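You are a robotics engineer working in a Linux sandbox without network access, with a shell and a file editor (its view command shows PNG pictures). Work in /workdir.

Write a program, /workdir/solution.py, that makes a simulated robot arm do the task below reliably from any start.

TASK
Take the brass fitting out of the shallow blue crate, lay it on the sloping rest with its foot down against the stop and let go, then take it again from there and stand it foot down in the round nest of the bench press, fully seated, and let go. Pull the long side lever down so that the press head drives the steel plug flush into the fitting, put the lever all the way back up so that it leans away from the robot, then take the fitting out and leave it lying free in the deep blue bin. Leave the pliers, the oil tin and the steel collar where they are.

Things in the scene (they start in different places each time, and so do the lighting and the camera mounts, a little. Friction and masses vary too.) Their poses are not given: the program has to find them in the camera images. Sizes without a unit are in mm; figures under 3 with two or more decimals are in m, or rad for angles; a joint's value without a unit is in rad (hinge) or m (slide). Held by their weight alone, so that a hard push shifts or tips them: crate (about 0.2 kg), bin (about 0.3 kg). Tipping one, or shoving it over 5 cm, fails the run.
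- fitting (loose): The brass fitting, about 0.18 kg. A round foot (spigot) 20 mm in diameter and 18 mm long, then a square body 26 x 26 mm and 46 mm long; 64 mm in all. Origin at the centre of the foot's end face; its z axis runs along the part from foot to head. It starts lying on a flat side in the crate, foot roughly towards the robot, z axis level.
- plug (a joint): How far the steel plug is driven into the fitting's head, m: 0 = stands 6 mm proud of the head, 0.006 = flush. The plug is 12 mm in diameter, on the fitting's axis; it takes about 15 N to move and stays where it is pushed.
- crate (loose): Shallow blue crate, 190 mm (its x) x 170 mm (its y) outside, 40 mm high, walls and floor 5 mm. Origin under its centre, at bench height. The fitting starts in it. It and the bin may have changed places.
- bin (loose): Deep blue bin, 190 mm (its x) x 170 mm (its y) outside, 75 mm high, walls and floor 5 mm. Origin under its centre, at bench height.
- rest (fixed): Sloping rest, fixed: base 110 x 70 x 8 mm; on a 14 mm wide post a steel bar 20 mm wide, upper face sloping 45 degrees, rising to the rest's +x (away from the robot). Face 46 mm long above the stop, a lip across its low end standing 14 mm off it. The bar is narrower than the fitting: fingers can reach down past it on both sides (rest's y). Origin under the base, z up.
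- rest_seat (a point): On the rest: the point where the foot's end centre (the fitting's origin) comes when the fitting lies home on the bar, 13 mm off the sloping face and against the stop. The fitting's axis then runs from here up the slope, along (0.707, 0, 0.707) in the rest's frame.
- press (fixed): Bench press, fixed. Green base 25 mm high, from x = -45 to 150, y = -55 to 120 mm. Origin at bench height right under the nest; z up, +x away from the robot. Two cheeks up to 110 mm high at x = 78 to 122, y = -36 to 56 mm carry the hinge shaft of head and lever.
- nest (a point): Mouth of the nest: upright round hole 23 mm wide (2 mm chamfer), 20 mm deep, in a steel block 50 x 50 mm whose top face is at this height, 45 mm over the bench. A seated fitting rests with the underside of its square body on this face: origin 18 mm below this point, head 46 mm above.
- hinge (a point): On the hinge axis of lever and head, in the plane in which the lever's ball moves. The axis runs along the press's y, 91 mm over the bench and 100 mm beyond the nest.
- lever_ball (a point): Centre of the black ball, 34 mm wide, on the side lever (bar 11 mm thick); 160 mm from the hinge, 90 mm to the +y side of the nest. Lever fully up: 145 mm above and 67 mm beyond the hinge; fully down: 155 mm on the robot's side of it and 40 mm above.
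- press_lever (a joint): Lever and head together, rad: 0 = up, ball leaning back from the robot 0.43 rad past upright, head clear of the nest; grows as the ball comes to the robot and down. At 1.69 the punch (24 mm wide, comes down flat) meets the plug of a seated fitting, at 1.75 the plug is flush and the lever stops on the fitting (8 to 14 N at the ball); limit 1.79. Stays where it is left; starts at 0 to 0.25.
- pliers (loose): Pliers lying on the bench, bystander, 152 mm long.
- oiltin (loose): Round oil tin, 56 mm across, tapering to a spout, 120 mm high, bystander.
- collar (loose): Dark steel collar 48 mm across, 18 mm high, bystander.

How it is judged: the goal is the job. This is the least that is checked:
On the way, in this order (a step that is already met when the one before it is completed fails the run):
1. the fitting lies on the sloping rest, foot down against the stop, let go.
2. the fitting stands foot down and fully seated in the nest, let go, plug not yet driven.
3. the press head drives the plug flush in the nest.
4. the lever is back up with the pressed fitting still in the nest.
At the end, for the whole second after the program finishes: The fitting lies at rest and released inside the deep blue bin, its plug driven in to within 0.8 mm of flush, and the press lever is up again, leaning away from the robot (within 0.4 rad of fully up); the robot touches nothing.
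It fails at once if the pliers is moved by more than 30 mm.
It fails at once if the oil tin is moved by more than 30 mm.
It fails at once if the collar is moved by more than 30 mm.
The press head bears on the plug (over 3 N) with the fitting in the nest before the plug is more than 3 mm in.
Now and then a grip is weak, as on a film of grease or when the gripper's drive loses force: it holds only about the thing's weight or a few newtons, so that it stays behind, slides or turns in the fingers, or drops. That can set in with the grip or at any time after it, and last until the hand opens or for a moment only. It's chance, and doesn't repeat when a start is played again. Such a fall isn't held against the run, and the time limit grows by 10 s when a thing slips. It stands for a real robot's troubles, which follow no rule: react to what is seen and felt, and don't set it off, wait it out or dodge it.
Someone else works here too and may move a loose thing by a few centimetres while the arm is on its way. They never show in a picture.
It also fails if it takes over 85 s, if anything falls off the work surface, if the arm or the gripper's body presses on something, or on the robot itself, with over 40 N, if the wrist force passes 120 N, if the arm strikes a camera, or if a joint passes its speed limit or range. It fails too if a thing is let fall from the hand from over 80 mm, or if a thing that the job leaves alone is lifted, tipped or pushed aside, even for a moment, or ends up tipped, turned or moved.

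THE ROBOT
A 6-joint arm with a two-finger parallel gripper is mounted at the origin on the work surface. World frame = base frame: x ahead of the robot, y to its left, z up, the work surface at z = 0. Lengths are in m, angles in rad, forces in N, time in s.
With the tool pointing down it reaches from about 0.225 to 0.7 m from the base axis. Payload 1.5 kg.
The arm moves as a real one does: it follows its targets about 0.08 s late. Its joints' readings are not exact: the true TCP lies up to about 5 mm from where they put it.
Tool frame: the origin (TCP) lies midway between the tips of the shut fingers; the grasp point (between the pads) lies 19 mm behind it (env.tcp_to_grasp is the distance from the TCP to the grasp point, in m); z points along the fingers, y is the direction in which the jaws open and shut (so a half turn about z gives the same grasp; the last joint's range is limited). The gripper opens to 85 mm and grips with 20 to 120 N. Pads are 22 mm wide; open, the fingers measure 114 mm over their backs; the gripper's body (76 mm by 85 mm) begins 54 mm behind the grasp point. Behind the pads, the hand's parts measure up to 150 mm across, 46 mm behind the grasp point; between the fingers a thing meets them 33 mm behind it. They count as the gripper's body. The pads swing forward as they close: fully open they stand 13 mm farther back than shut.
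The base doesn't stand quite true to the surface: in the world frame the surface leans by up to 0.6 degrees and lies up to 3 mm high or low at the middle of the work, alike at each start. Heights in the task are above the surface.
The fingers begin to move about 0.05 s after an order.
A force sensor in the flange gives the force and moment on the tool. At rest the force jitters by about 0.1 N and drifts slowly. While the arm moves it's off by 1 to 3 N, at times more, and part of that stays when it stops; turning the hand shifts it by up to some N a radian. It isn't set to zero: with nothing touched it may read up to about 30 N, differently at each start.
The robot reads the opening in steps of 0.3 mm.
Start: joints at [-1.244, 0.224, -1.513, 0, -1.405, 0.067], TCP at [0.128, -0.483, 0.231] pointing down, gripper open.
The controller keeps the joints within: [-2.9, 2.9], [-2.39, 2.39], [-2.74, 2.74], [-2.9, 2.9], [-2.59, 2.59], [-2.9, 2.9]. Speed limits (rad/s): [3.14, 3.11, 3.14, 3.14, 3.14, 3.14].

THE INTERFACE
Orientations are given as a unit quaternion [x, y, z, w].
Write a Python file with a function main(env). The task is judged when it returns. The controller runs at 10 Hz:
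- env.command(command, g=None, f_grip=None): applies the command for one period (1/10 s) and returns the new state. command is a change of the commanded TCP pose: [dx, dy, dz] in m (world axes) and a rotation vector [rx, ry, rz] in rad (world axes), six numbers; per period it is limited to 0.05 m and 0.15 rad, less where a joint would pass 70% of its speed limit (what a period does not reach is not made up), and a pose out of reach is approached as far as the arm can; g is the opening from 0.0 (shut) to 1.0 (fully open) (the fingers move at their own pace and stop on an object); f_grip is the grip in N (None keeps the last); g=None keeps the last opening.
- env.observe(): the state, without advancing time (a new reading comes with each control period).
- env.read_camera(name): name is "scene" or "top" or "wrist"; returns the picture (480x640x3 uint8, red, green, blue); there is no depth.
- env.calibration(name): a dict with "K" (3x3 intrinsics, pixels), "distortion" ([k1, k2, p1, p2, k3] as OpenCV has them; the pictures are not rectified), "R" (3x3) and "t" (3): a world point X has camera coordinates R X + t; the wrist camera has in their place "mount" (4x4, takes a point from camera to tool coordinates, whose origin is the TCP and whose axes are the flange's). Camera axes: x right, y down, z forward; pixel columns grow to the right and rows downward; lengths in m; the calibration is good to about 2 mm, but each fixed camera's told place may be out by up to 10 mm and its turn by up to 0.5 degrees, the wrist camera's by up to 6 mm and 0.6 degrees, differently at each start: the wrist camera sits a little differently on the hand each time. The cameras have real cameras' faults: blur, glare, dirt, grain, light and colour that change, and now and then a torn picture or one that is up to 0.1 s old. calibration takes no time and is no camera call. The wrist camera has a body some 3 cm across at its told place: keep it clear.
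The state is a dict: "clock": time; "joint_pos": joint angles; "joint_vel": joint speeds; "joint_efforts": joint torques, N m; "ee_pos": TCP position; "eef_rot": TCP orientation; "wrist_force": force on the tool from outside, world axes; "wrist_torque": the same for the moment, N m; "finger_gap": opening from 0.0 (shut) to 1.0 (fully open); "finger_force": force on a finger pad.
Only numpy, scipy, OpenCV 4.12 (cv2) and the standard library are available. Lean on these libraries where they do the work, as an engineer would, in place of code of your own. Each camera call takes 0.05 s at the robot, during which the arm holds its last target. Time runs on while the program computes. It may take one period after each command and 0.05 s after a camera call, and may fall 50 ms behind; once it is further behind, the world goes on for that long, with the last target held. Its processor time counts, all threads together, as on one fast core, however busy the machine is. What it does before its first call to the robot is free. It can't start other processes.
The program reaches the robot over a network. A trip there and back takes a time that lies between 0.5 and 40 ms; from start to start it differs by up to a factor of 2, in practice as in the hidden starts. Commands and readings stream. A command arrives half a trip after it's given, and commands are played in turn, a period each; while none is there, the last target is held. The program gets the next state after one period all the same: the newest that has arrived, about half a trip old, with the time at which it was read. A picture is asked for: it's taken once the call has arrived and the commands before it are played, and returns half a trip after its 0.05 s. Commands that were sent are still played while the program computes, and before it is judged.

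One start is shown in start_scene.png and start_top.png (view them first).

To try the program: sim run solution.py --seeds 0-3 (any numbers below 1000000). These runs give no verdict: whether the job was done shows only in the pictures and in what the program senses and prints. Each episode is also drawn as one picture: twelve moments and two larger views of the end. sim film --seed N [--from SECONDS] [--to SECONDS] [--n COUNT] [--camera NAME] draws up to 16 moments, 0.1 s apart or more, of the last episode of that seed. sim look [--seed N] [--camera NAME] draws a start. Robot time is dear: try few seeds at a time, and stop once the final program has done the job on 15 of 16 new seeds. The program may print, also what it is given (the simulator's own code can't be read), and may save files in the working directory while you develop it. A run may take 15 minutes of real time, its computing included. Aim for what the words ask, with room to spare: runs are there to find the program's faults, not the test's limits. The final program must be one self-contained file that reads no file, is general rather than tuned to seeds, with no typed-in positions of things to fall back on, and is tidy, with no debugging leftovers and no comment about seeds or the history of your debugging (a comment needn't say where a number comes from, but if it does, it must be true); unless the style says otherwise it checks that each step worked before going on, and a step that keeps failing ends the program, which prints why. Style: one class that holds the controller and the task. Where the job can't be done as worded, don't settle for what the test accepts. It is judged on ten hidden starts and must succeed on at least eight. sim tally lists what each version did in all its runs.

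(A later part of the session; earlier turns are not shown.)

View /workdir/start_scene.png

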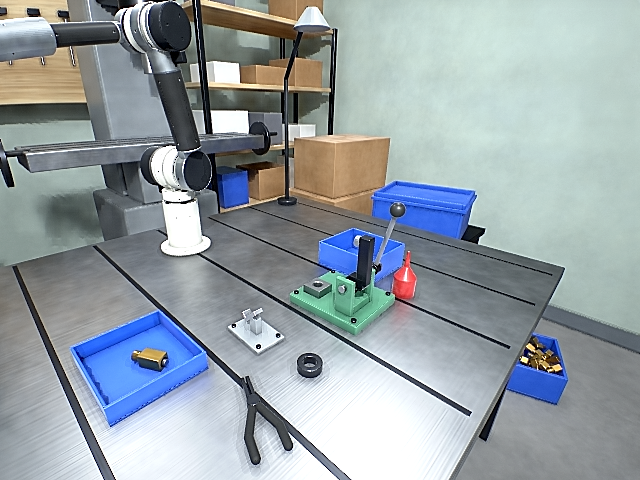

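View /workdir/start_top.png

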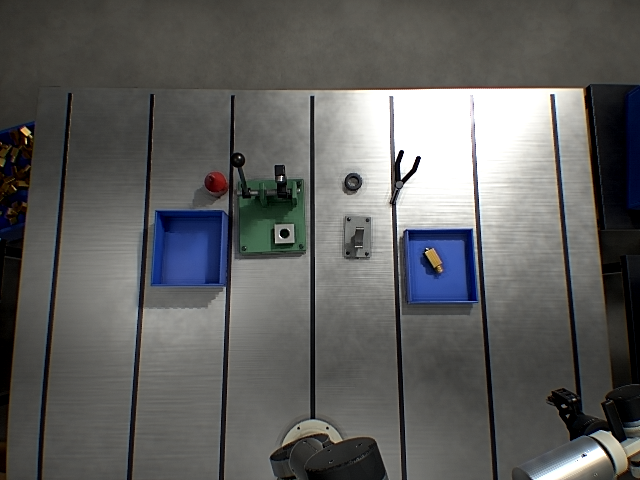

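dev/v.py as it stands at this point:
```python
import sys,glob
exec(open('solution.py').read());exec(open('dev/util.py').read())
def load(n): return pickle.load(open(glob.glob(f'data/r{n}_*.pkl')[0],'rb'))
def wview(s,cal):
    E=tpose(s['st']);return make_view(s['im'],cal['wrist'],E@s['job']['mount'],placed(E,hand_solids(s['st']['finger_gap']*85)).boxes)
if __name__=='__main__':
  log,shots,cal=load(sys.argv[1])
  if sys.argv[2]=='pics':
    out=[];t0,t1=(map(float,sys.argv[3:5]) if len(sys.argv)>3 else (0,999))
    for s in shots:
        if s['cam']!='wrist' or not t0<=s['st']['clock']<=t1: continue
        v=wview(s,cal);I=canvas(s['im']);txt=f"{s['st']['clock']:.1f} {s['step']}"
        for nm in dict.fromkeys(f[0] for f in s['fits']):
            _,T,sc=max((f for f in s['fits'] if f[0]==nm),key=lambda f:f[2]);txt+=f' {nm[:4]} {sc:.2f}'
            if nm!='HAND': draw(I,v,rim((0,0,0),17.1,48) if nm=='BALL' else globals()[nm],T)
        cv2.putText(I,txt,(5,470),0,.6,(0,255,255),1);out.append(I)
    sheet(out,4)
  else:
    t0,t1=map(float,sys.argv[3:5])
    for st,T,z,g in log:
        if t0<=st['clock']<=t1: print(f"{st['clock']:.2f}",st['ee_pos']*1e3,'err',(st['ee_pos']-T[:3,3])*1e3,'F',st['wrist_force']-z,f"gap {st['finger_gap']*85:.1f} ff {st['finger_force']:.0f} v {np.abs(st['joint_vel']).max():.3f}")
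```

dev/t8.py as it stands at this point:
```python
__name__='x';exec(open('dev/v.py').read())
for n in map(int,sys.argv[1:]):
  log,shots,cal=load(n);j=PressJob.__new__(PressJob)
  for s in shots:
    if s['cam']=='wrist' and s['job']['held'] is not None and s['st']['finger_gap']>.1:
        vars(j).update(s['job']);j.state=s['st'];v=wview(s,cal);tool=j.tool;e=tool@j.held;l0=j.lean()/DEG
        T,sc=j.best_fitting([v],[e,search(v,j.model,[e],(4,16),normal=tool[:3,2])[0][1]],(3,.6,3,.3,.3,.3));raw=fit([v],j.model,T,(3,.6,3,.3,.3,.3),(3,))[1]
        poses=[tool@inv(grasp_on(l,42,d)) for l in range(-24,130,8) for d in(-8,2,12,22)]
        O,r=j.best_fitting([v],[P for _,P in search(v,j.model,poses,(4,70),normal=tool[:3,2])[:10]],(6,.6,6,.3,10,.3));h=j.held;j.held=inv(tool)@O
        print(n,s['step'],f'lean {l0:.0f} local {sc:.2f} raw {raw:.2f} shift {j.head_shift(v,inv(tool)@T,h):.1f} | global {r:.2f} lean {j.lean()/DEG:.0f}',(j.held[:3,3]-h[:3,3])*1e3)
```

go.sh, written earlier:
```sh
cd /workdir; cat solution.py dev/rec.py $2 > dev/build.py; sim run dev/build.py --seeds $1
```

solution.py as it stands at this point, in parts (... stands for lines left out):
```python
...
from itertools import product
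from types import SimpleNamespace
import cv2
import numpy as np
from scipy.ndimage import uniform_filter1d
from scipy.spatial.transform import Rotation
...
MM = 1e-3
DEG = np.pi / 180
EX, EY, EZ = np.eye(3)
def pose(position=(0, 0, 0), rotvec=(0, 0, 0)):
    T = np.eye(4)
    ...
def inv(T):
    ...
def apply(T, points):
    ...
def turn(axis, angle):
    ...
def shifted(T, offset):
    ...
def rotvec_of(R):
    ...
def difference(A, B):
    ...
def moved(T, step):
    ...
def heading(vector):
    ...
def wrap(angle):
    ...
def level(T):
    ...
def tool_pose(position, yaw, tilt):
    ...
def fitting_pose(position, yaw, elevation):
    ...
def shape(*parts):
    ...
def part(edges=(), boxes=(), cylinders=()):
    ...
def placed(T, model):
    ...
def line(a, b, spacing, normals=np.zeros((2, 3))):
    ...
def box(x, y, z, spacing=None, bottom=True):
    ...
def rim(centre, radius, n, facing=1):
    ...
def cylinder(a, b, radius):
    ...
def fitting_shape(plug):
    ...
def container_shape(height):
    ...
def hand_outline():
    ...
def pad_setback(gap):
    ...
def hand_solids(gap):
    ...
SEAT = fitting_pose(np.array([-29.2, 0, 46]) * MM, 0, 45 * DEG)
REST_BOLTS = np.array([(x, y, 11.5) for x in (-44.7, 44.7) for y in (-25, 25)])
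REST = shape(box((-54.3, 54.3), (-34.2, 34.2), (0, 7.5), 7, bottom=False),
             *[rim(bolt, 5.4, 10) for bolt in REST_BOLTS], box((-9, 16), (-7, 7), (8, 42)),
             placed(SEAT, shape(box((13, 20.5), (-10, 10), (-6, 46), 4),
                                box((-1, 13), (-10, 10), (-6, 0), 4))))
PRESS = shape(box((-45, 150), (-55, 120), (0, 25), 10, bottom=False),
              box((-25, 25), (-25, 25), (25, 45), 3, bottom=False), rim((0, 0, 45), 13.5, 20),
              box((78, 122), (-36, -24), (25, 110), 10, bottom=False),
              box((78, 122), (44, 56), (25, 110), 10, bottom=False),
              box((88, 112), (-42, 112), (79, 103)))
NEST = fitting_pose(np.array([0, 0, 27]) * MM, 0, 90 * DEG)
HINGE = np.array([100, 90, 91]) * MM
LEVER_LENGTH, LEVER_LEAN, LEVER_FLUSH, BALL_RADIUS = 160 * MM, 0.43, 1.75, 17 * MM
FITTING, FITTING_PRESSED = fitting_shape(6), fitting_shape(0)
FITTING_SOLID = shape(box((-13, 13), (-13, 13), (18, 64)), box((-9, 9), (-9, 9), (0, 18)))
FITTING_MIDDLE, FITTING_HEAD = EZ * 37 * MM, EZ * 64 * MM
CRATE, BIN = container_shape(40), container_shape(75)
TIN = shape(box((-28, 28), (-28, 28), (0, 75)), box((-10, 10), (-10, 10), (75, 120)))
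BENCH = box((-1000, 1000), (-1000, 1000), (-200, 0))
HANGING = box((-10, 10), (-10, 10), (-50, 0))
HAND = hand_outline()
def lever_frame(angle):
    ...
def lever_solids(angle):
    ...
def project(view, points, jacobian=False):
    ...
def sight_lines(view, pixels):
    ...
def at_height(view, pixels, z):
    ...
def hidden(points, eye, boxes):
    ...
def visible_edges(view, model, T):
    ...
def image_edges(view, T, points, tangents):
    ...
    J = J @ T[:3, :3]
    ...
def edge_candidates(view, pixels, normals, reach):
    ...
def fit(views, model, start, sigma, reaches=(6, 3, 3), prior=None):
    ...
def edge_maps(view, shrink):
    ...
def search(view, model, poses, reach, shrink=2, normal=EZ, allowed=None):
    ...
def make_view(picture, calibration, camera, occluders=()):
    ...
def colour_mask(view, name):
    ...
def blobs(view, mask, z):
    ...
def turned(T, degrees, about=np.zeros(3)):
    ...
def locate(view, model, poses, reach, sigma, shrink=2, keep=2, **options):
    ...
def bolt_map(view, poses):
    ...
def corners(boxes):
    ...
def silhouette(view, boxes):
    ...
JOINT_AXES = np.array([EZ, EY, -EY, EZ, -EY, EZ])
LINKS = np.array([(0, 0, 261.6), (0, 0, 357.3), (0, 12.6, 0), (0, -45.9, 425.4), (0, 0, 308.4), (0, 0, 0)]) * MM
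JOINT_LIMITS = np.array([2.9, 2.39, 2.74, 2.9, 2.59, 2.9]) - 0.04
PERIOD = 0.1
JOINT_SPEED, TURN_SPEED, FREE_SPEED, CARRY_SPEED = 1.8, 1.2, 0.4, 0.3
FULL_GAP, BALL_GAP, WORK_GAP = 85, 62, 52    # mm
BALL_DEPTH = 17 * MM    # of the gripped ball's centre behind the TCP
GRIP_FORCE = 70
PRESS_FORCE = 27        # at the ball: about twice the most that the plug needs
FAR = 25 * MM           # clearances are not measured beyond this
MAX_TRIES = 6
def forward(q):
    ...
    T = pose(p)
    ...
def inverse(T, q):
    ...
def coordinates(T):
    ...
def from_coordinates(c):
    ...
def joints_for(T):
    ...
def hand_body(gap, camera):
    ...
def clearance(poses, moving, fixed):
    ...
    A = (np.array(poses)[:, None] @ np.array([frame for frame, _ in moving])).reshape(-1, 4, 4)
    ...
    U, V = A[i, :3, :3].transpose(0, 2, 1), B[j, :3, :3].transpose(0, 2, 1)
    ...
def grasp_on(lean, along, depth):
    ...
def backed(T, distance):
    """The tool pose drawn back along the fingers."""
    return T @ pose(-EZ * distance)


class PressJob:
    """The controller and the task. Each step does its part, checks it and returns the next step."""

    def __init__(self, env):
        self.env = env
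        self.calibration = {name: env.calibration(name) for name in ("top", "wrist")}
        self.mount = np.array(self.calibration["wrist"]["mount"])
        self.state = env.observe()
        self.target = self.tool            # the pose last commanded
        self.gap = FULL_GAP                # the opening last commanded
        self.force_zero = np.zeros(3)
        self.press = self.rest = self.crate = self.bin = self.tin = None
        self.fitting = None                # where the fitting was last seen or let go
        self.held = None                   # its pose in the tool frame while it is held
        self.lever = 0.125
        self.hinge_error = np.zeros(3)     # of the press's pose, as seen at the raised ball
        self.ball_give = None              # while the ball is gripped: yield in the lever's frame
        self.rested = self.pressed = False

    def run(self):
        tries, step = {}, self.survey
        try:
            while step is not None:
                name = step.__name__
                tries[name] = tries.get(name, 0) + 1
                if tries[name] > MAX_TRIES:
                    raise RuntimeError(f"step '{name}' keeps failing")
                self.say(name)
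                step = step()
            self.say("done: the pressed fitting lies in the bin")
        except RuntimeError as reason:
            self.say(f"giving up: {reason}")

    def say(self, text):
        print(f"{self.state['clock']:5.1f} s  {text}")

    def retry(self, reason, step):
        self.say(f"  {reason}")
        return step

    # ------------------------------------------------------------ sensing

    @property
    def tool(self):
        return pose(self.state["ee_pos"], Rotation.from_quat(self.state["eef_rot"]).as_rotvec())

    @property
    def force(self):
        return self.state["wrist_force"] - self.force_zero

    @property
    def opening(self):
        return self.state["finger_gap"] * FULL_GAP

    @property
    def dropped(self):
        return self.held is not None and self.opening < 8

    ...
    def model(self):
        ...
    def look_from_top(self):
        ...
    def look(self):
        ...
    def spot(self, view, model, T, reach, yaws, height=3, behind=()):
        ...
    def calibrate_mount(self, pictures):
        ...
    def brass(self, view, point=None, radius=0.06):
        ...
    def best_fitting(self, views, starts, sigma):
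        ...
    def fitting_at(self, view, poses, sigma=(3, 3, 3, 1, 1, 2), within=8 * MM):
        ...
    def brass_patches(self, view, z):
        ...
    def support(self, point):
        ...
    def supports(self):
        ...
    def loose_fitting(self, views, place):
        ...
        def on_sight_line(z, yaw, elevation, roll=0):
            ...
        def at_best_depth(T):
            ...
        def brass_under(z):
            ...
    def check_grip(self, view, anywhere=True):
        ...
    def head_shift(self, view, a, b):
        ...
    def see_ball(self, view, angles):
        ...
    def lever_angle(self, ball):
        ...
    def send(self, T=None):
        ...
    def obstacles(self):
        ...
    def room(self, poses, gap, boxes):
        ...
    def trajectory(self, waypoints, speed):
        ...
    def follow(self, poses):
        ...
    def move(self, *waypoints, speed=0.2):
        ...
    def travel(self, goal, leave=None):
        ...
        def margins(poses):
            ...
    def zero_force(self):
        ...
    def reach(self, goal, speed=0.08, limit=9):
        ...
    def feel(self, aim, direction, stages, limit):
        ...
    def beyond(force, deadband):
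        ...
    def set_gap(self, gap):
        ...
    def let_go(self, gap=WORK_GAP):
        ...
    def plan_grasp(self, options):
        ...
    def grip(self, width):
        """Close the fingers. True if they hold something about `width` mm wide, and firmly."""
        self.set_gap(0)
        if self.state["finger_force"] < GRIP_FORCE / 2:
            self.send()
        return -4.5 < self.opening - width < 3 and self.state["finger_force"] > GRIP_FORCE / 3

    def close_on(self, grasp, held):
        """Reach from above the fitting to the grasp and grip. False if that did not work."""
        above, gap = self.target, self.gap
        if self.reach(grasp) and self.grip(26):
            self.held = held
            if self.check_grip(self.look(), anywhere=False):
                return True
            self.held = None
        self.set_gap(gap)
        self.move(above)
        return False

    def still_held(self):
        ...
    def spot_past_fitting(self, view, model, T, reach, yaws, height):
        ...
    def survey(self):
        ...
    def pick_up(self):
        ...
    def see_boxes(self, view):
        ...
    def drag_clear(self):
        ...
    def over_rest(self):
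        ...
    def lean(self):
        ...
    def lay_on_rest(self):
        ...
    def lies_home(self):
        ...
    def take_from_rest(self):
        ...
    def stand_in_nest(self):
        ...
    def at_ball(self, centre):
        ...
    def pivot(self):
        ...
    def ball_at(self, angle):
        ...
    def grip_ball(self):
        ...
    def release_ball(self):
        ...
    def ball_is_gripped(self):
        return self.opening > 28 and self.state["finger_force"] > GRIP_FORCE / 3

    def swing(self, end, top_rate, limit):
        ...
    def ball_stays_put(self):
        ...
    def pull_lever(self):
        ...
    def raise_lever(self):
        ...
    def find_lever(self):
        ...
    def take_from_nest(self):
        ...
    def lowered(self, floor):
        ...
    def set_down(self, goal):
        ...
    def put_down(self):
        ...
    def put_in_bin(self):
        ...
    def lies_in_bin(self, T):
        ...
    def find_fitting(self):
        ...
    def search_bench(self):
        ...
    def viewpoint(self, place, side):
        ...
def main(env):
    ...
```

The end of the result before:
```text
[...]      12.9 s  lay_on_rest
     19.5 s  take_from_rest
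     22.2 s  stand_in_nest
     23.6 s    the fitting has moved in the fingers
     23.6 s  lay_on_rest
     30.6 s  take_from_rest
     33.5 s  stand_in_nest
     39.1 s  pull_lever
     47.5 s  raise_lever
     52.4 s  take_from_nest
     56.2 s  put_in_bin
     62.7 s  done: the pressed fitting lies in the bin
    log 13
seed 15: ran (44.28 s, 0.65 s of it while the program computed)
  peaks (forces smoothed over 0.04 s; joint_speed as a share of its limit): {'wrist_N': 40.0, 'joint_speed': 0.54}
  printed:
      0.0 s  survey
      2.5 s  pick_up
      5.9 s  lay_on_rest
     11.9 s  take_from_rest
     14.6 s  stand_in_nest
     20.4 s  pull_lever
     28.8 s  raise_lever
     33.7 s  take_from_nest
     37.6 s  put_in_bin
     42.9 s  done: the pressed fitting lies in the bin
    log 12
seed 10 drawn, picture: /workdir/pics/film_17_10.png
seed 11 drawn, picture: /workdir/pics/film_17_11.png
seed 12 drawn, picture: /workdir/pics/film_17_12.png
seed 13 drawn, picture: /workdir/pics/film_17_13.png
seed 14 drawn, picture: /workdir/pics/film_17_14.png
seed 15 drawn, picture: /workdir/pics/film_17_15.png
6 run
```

```bash
cd /workdir; python3 dev/v.py 11 log 5.8 7.4 | cut -c1-110; python3 dev/v.py 13 log 5.9 7.4 | cut -c1-110;python3 dev/v.py 13 log 21.8 23.7 | cut -c1-110; python3 dev/v.py 13 pics 5 34; cp m.png m2.png; python3 dev/t8.py 8 9 10 11 12 13 | awk '{print $1,$2,$4,$6,$8,$10,$13,$15}' | column -c 200
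cat > dev/ends.py <<'E'
import cv2,numpy as np,sys,glob
I=[cv2.resize(cv2.imread(f)[675:],None,fx=.7,fy=.7,interpolation=cv2.INTER_AREA) for f in sys.argv[1:]]
for i,f in zip(I,sys.argv[1:]): cv2.putText(i,f.split('_')[-1][:-4],(5,40),0,.8,(0,255,255),2)
if len(I)%2: I.append(I[0]*0)
cv2.imwrite('m.png',np.vstack([np.hstack(I[i:i+2]) for i in range(0,len(I),2)]))
E
python3 dev/ends.py pics/film_17_*
```

View /workdir/m2.png

View /workdir/m.png

```text
5.86 [480.95 278.1   14.16] err [ 0.06 -0.28  0.5 ] F [-0.36 -0.68 -0.02] gap 48.6 ff 0 v 0.003
5.96 [480.96 278.1   14.16] err [ 0.07 -0.28  0.5 ] F [-0.62 -0.65 -0.14] gap 33.8 ff 0 v 0.002
6.06 [481.19 278.2   14.42] err [ 0.3  -0.18  0.76] F [ 1.76 -1.43 14.29] gap 24.3 ff 72 v 0.010
6.16 [481.19 278.2   14.42] err [ 0.31 -0.18  0.76] F [ 2.1  -1.35 15.19] gap 24.3 ff 72 v 0.003
6.42 [481.04 278.16  14.13] err [ 0.15 -0.22 -4.32] F [ 0.3  -0.89 -0.39] gap 25.8 ff 5 v 0.002
6.52 [479.95 277.78  16.07] err [ -0.94  -0.39 -16.21] F [ 0.22 -0.64 -1.87] gap 25.8 ff 5 v 0.224
6.62 [476.86 276.81  29.69] err [ -4.03   3.08 -22.9 ] F [-0.1   0.23 -1.88] gap 25.8 ff 3 v 0.332
6.72 [479.14 273.91  52.47] err [ -1.76  13.76 -18.95] F [0.02 0.02 1.73] gap 14.1 ff 0 v 0.471
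6.82 [480.85 261.92  72.85] err [ -0.08  24.84 -10.57] F [0.62 0.75 0.66] gap 0.3 ff 0 v 0.587
6.92 [477.87 242.29  84.4 ] err [-3.06  5.21  0.98] F [-0.45 -1.24  1.75] gap 0.0 ff 0 v 0.302
7.02 [478.65 240.06  86.29] err [-2.28  2.98  2.87] F [ 0.41  0.17 -0.4 ] gap 0.0 ff 0 v 0.027
7.12 [479.43 239.12  85.83] err [-1.5   2.04  2.41] F [ 0.07 -0.49 -0.03] gap 0.0 ff 0 v 0.016
7.28 [480.   237.62  84.54] err [-0.94  0.53 -2.08] F [-0.54 -0.42  0.43] gap 0.0 ff 0 v 0.010
7.38 [480.11 236.99  84.91] err [-0.82 -0.1  -9.99] F [ 0.09 -0.35  0.1 ] gap 0.0 ff 0 v 0.121
5.99 [492.91 331.75  14.87] err [ 0.03 -0.35  0.57] F [ 0.28 -0.2   0.1 ] gap 32.5 ff 0 v 0.003
6.09 [493.05 331.89  15.12] err [ 0.17 -0.22  0.81] F [ 2.59  0.99 14.83] gap 24.3 ff 72 v 0.003
6.19 [493.05 331.89  15.12] err [ 0.17 -0.21  0.81] F [ 2.52  1.12 13.23] gap 24.3 ff 72 v 0.003
6.45 [492.88 331.78  14.85] err [-0.   -0.32 -4.25] F [ 0.48  0.14 -0.74] gap 25.6 ff 13 v 0.002
6.55 [491.76 331.04  16.78] err [ -1.12  -0.84 -16.15] F [ 1.14  0.69 -2.11] gap 25.6 ff 12 v 0.224
6.65 [489.75 329.72  31.18] err [ -3.25   2.31 -21.91] F [ 0.93 -0.38 -1.7 ] gap 25.6 ff 6 v 0.346
6.75 [491.76 329.28  54.91] err [ -1.6   15.54 -16.59] F [0.94 2.99 0.06] gap 12.3 ff 0 v 0.582
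6.85 [490.6  314.3   73.13] err [-3.38 23.78 -9.65] F [-0.07  1.9  -0.89] gap 0.3 ff 0 v 0.881
6.95 [489.74 294.69  83.82] err [-4.24  4.17  1.04] F [-1.25 -1.92  0.14] gap 0.0 ff 0 v 0.337
7.05 [490.8  292.98  85.78] err [-3.17  2.46  3.  ] F [-0.16  0.21  0.09] gap 0.0 ff 0 v 0.034
7.15 [491.08 292.49  84.1 ] err [-2.9   1.97  1.32] F [ 0.12 -0.03  0.24] gap 0.0 ff 0 v 0.026
7.25 [491.64 291.4   82.96] err [-2.34  0.88  0.18] F [0.38 0.03 0.3 ] gap 0.0 ff 0 v 0.014
21.84 [ 536.37 -104.42   62.18] err [ 0.08 -0.27  0.58] F [ 0.61 -0.29  0.94] gap 47.3 ff 0 v 0.004
21.94 [ 536.38 -104.42   62.18] err [ 0.09 -0.27  0.58] F [ 0.58 -0.37  0.65] gap 32.5 ff 0 v 0.003
22.04 [ 536.46 -104.45   62.37] err [ 0.18 -0.3   0.77] F [ 1.1   1.13 14.22] gap 25.1 ff 72 v 0.003
22.14 [ 536.46 -104.45   62.37] err [ 0.18 -0.3   0.77] F [ 0.81  1.17 12.16] gap 25.1 ff 72 v 0.003
22.31 [ 536.38 -104.56   62.19] err [ 0.14 -0.63 -4.  ] F [ 0.88 -0.44  0.5 ] gap 25.8 ff 11 v 0.003
22.41 [ 535.88 -103.78   64.08] err [  0.57  -4.31 -11.9 ] F [ 0.75 -0.9  -1.08] gap 25.8 ff 8 v 0.200
22.51 [533.41 -98.32  73.7 ] err [  0.96 -12.51 -13.15] F [ 0.33 -2.73 -2.31] gap 24.8 ff 75 v 0.634
22.61 [531.18 -83.82  83.93] err [  3.58 -21.21 -10.44] F [ 1.45 -3.48 -2.05] gap 24.8 ff 75 v 1.194
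22.71 [526.13 -59.22  91.2 ] err [  4.54 -25.33  -6.05] F [ 1.65 -1.36 -1.68] gap 24.8 ff 75 v 1.528
22.81 [519.29 -29.09  94.84] err [  3.83 -24.46  -4.77] F [ 0.77 -1.46 -2.28] gap 24.8 ff 75 v 1.520
22.91 [512.52   1.15  97.47] err [  3.1  -23.14  -4.47] F [ 0.65 -1.51 -2.45] gap 24.8 ff 75 v 1.504
23.01 [506.52  29.19 100.09] err [  2.82 -22.44  -4.05] F [ 1.27 -0.03 -1.32] gap 24.8 ff 75 v 1.422
23.11 [500.58  54.91 102.37] err [  1.36 -18.15  -3.49] F [ 0.51  1.68 -1.37] gap 24.8 ff 75 v 1.235
23.21 [495.74  74.7  103.95] err [ -0.91 -10.64  -2.9 ] F [-0.85  1.19 -2.5 ] gap 24.8 ff 75 v 1.034
23.31 [493.22  85.82 104.66] err [-2.57 -3.63 -2.52] F [-0.11 -0.35 -2.06] gap 24.8 ff 75 v 0.516
23.41 [493.08  89.33 105.03] err [-2.65 -0.38 -2.17] F [ 0.65 -0.61 -1.95] gap 24.8 ff 75 v 0.123
23.51 [493.98  89.56 105.57] err [-1.76 -0.14 -1.63] F [ 0.61 -0.75 -1.8 ] gap 24.8 ff 75 v 0.018
bash: column: command not found
```

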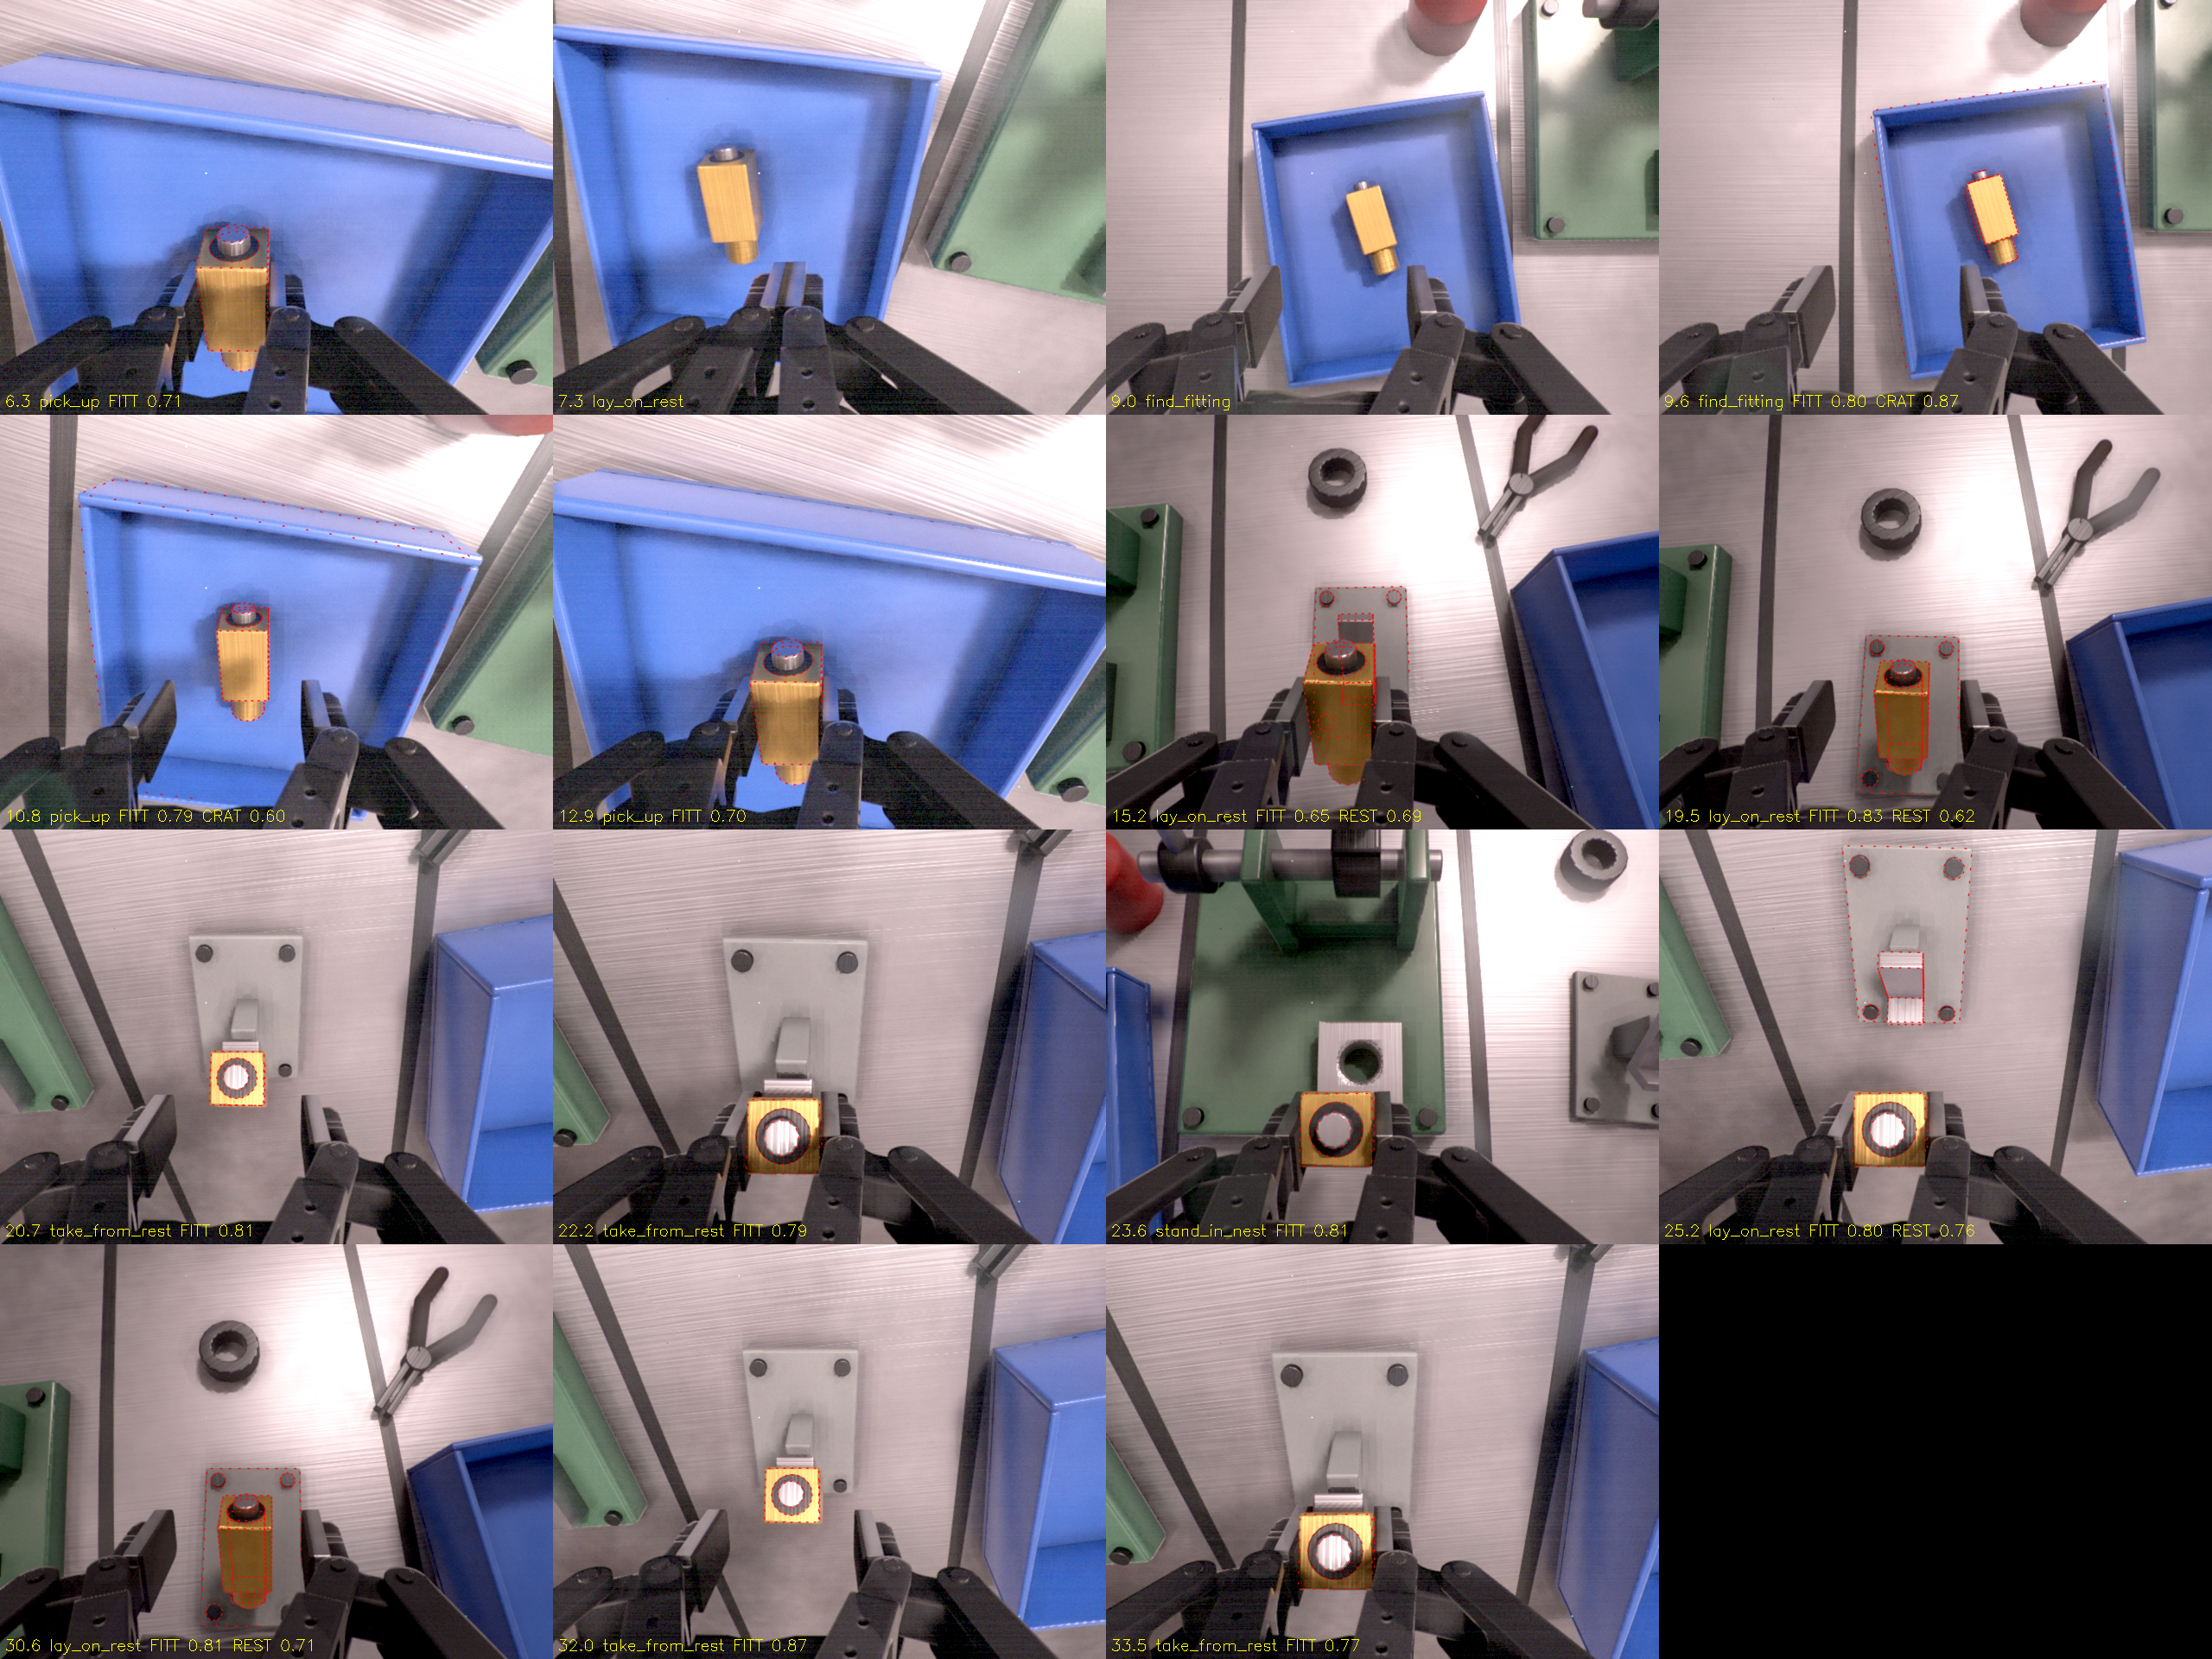

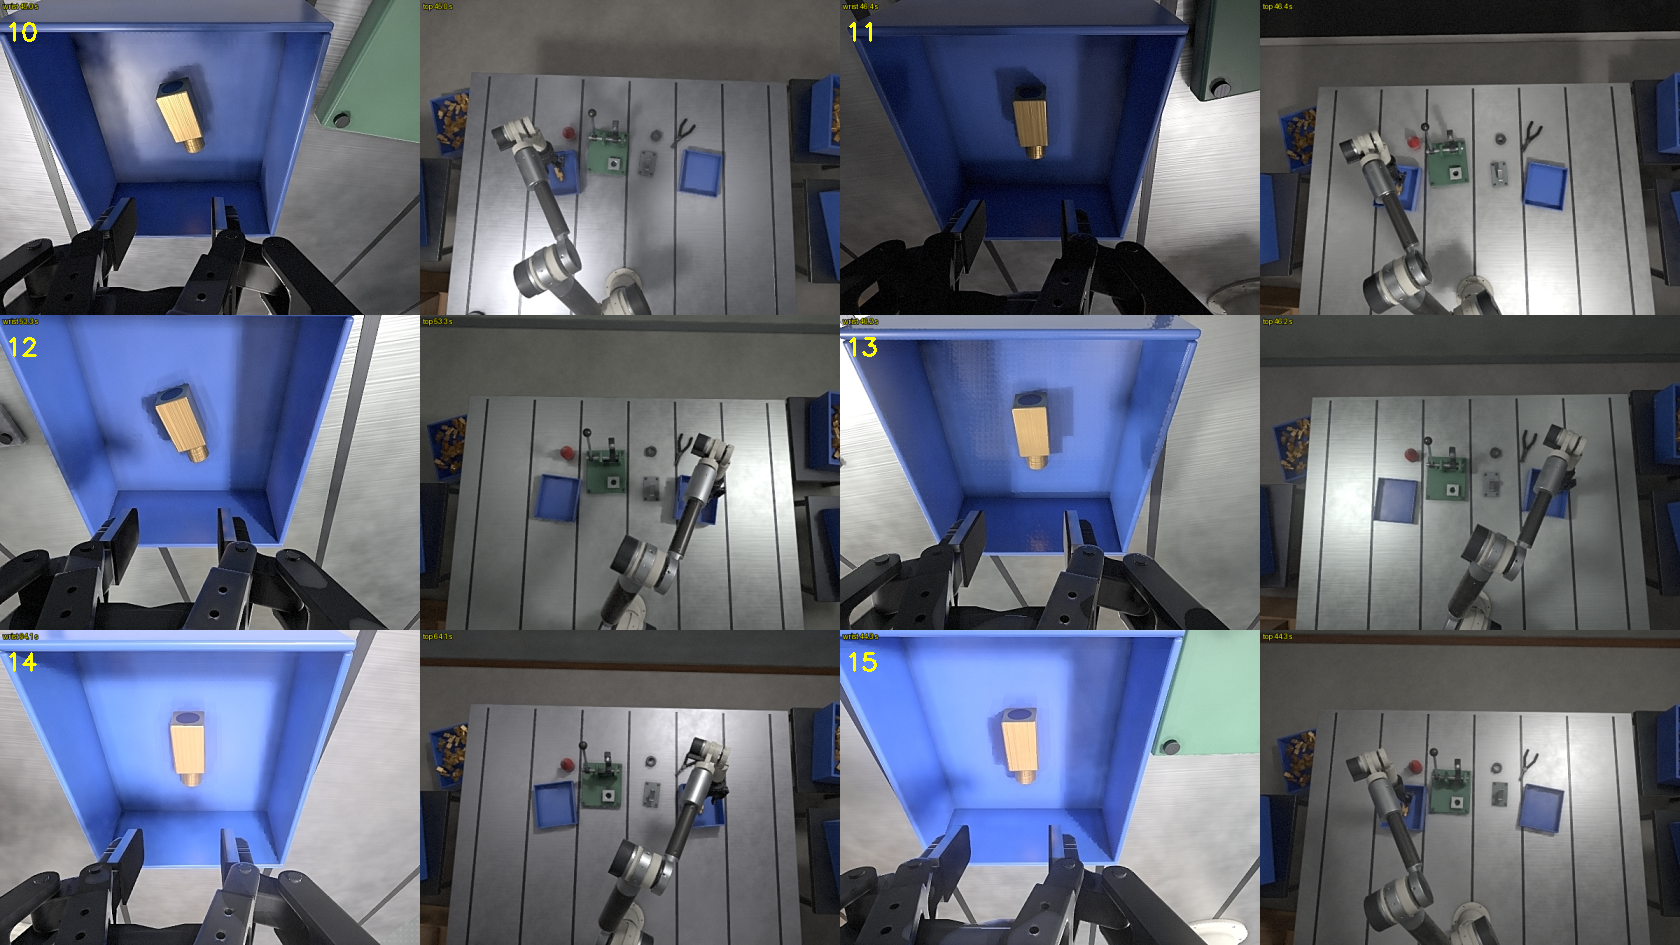

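```bash
cd /workdir; python3 - <<'E'
exec(open('dev/ed.py').read())
sub('''        if self.state["finger_force"] < GRIP_FORCE / 2:
            self.send()
        return -4.5 < self.opening - width < 3 and self.state["finger_force"] > GRIP_FORCE / 3''','''        return -4.5 < self.opening - width < 3 and self.firm''')
sub("if self.check_grip(self.look(), anywhere=False):","if self.check_grip(self.look(), anywhere=False) and self.firm:")
sub('self.opening > 28 and self.state["finger_force"] > GRIP_FORCE / 3','self.opening > 28 and self.firm')
sub('''    @property
    def dropped(self):''','''    @property
    def firm(self):
        return self.state["finger_force"] > GRIP_FORCE / 3

    @property
    def dropped(self):''')
save()
E
cat > dev/wall.py <<'E'

_n=0
def _drop(self):
    global _n
    if self.state['clock']>62: return None
    side=np.sign(self.crate[1,3])
    spots=[(self.crate,(0,-side*63,58)),(self.press,(0,-72,48)),(self.bin,(0,side*102,92)),(self.crate,(0,side*63,58))]
    base,p=spots[_n%4];_n+=1
    T=level(base)@fitting_pose(np.array(p)*MM,0,0)@pose(-FITTING_MIDDLE)@inv(self.held)
    self.travel(T,shifted(self.target,EZ*.06));self.say(f'  drop {_n}, lean {self.lean()/DEG:.0f} crate {np.round(self.crate[:2,3]*1e3)} bin {np.round(self.bin[:2,3]*1e3)}')
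    self.let_go(34);self.send();self.send();self.send()
    return self.find_fitting
PressJob.lay_on_rest=_drop;PressJob.stand_in_nest=_drop
_run=PressJob.find_fitting
def find_fitting(self):
    if self.state['clock']>72: return None
    r=_run(self);T=self.fitting;self.say(f'  at {np.round(apply(T,FITTING_MIDDLE)*1e3)} yaw {heading(T[:3,2])/DEG:.0f} elev {np.arcsin(T[2,2])/DEG:.0f} crate {np.round(self.crate[:2,3]*1e3)}');return r
PressJob.find_fitting=find_fitting
MAX_TRIES=20
E
bash dev/go.sh 16 dev/wall.py
```

```text
seed 16: stopped at 85.00 s: out of time (85.0 s, 3.44 s of it while the program computed)
  peaks (forces smoothed over 0.04 s; joint_speed as a share of its limit): {'wrist_N': 35.17, 'joint_speed': 0.52}; upsets: ['bin was moved 20 mm at 1.6 s']
  printed:
      0.0 s  survey
      2.4 s  pick_up
      6.0 s  _drop
      6.9 s    drop 1, lean 14 crate [480. 302.] bin [ 478. -311.]
      7.4 s  find_fitting
      9.8 s    at [496. 236.  22.] yaw -1 elev 1 crate [477. 300.]
      9.8 s  pick_up
     11.2 s    no room for the fingers
     11.2 s  drag_clear
     17.6 s  find_fitting
     20.8 s    at [496. 262.  21.] yaw -0 elev 1 crate [477. 299.]
     20.8 s  pick_up
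     23.5 s  _drop
     25.5 s    drop 2, lean 14 crate [480. 300.] bin [ 478. -311.]
     26.0 s  find_fitting
     28.5 s    at [509. -15.  15.] yaw 11 elev 1 crate [480. 300.]
     28.5 s  pick_up
     32.3 s  _drop
     33.7 s    drop 3, lean -20 crate [480. 300.] bin [ 478. -311.]
     34.2 s  find_fitting
     36.3 s    at [ 443. -213.    6.] yaw 41 elev -2 crate [480. 300.]
     36.3 s  pick_up
     36.3 s    no room for the fingers
     36.3 s  drag_clear
     41.9 s  find_fitting
     45.1 s    at [ 444. -188.   12.] yaw 42 elev 0 crate [480. 300.]
     45.1 s  pick_up
     48.6 s  _drop
     51.2 s    drop 4, lean 22 crate [480. 300.] bin [ 501. -320.]
     51.7 s  find_fitting
     54.3 s    at [500. 360.  22.] yaw -11 elev 1 crate [477. 295.]
     54.3 s  pick_up
     58.4 s    no grip on the fitting
     58.4 s  pick_up
     61.7 s    no grip on the fitting
     61.7 s  pick_up
     64.7 s    no grip on the fitting
     64.7 s  pick_up
     68.2 s    no grip on the fitting
     68.2 s  pick_up
     71.1 s    no grip on the fitting
     71.1 s  pick_up
     74.1 s    no grip on the fitting
     74.1 s  pick_up
     79.6 s    no grip on the fitting
     79.6 s  pick_up
     82.6 s    no grip on the fitting
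     82.6 s  pick_up
    log 14
seed 16 drawn, picture: /workdir/pics/film_18_16.png
1 run
```

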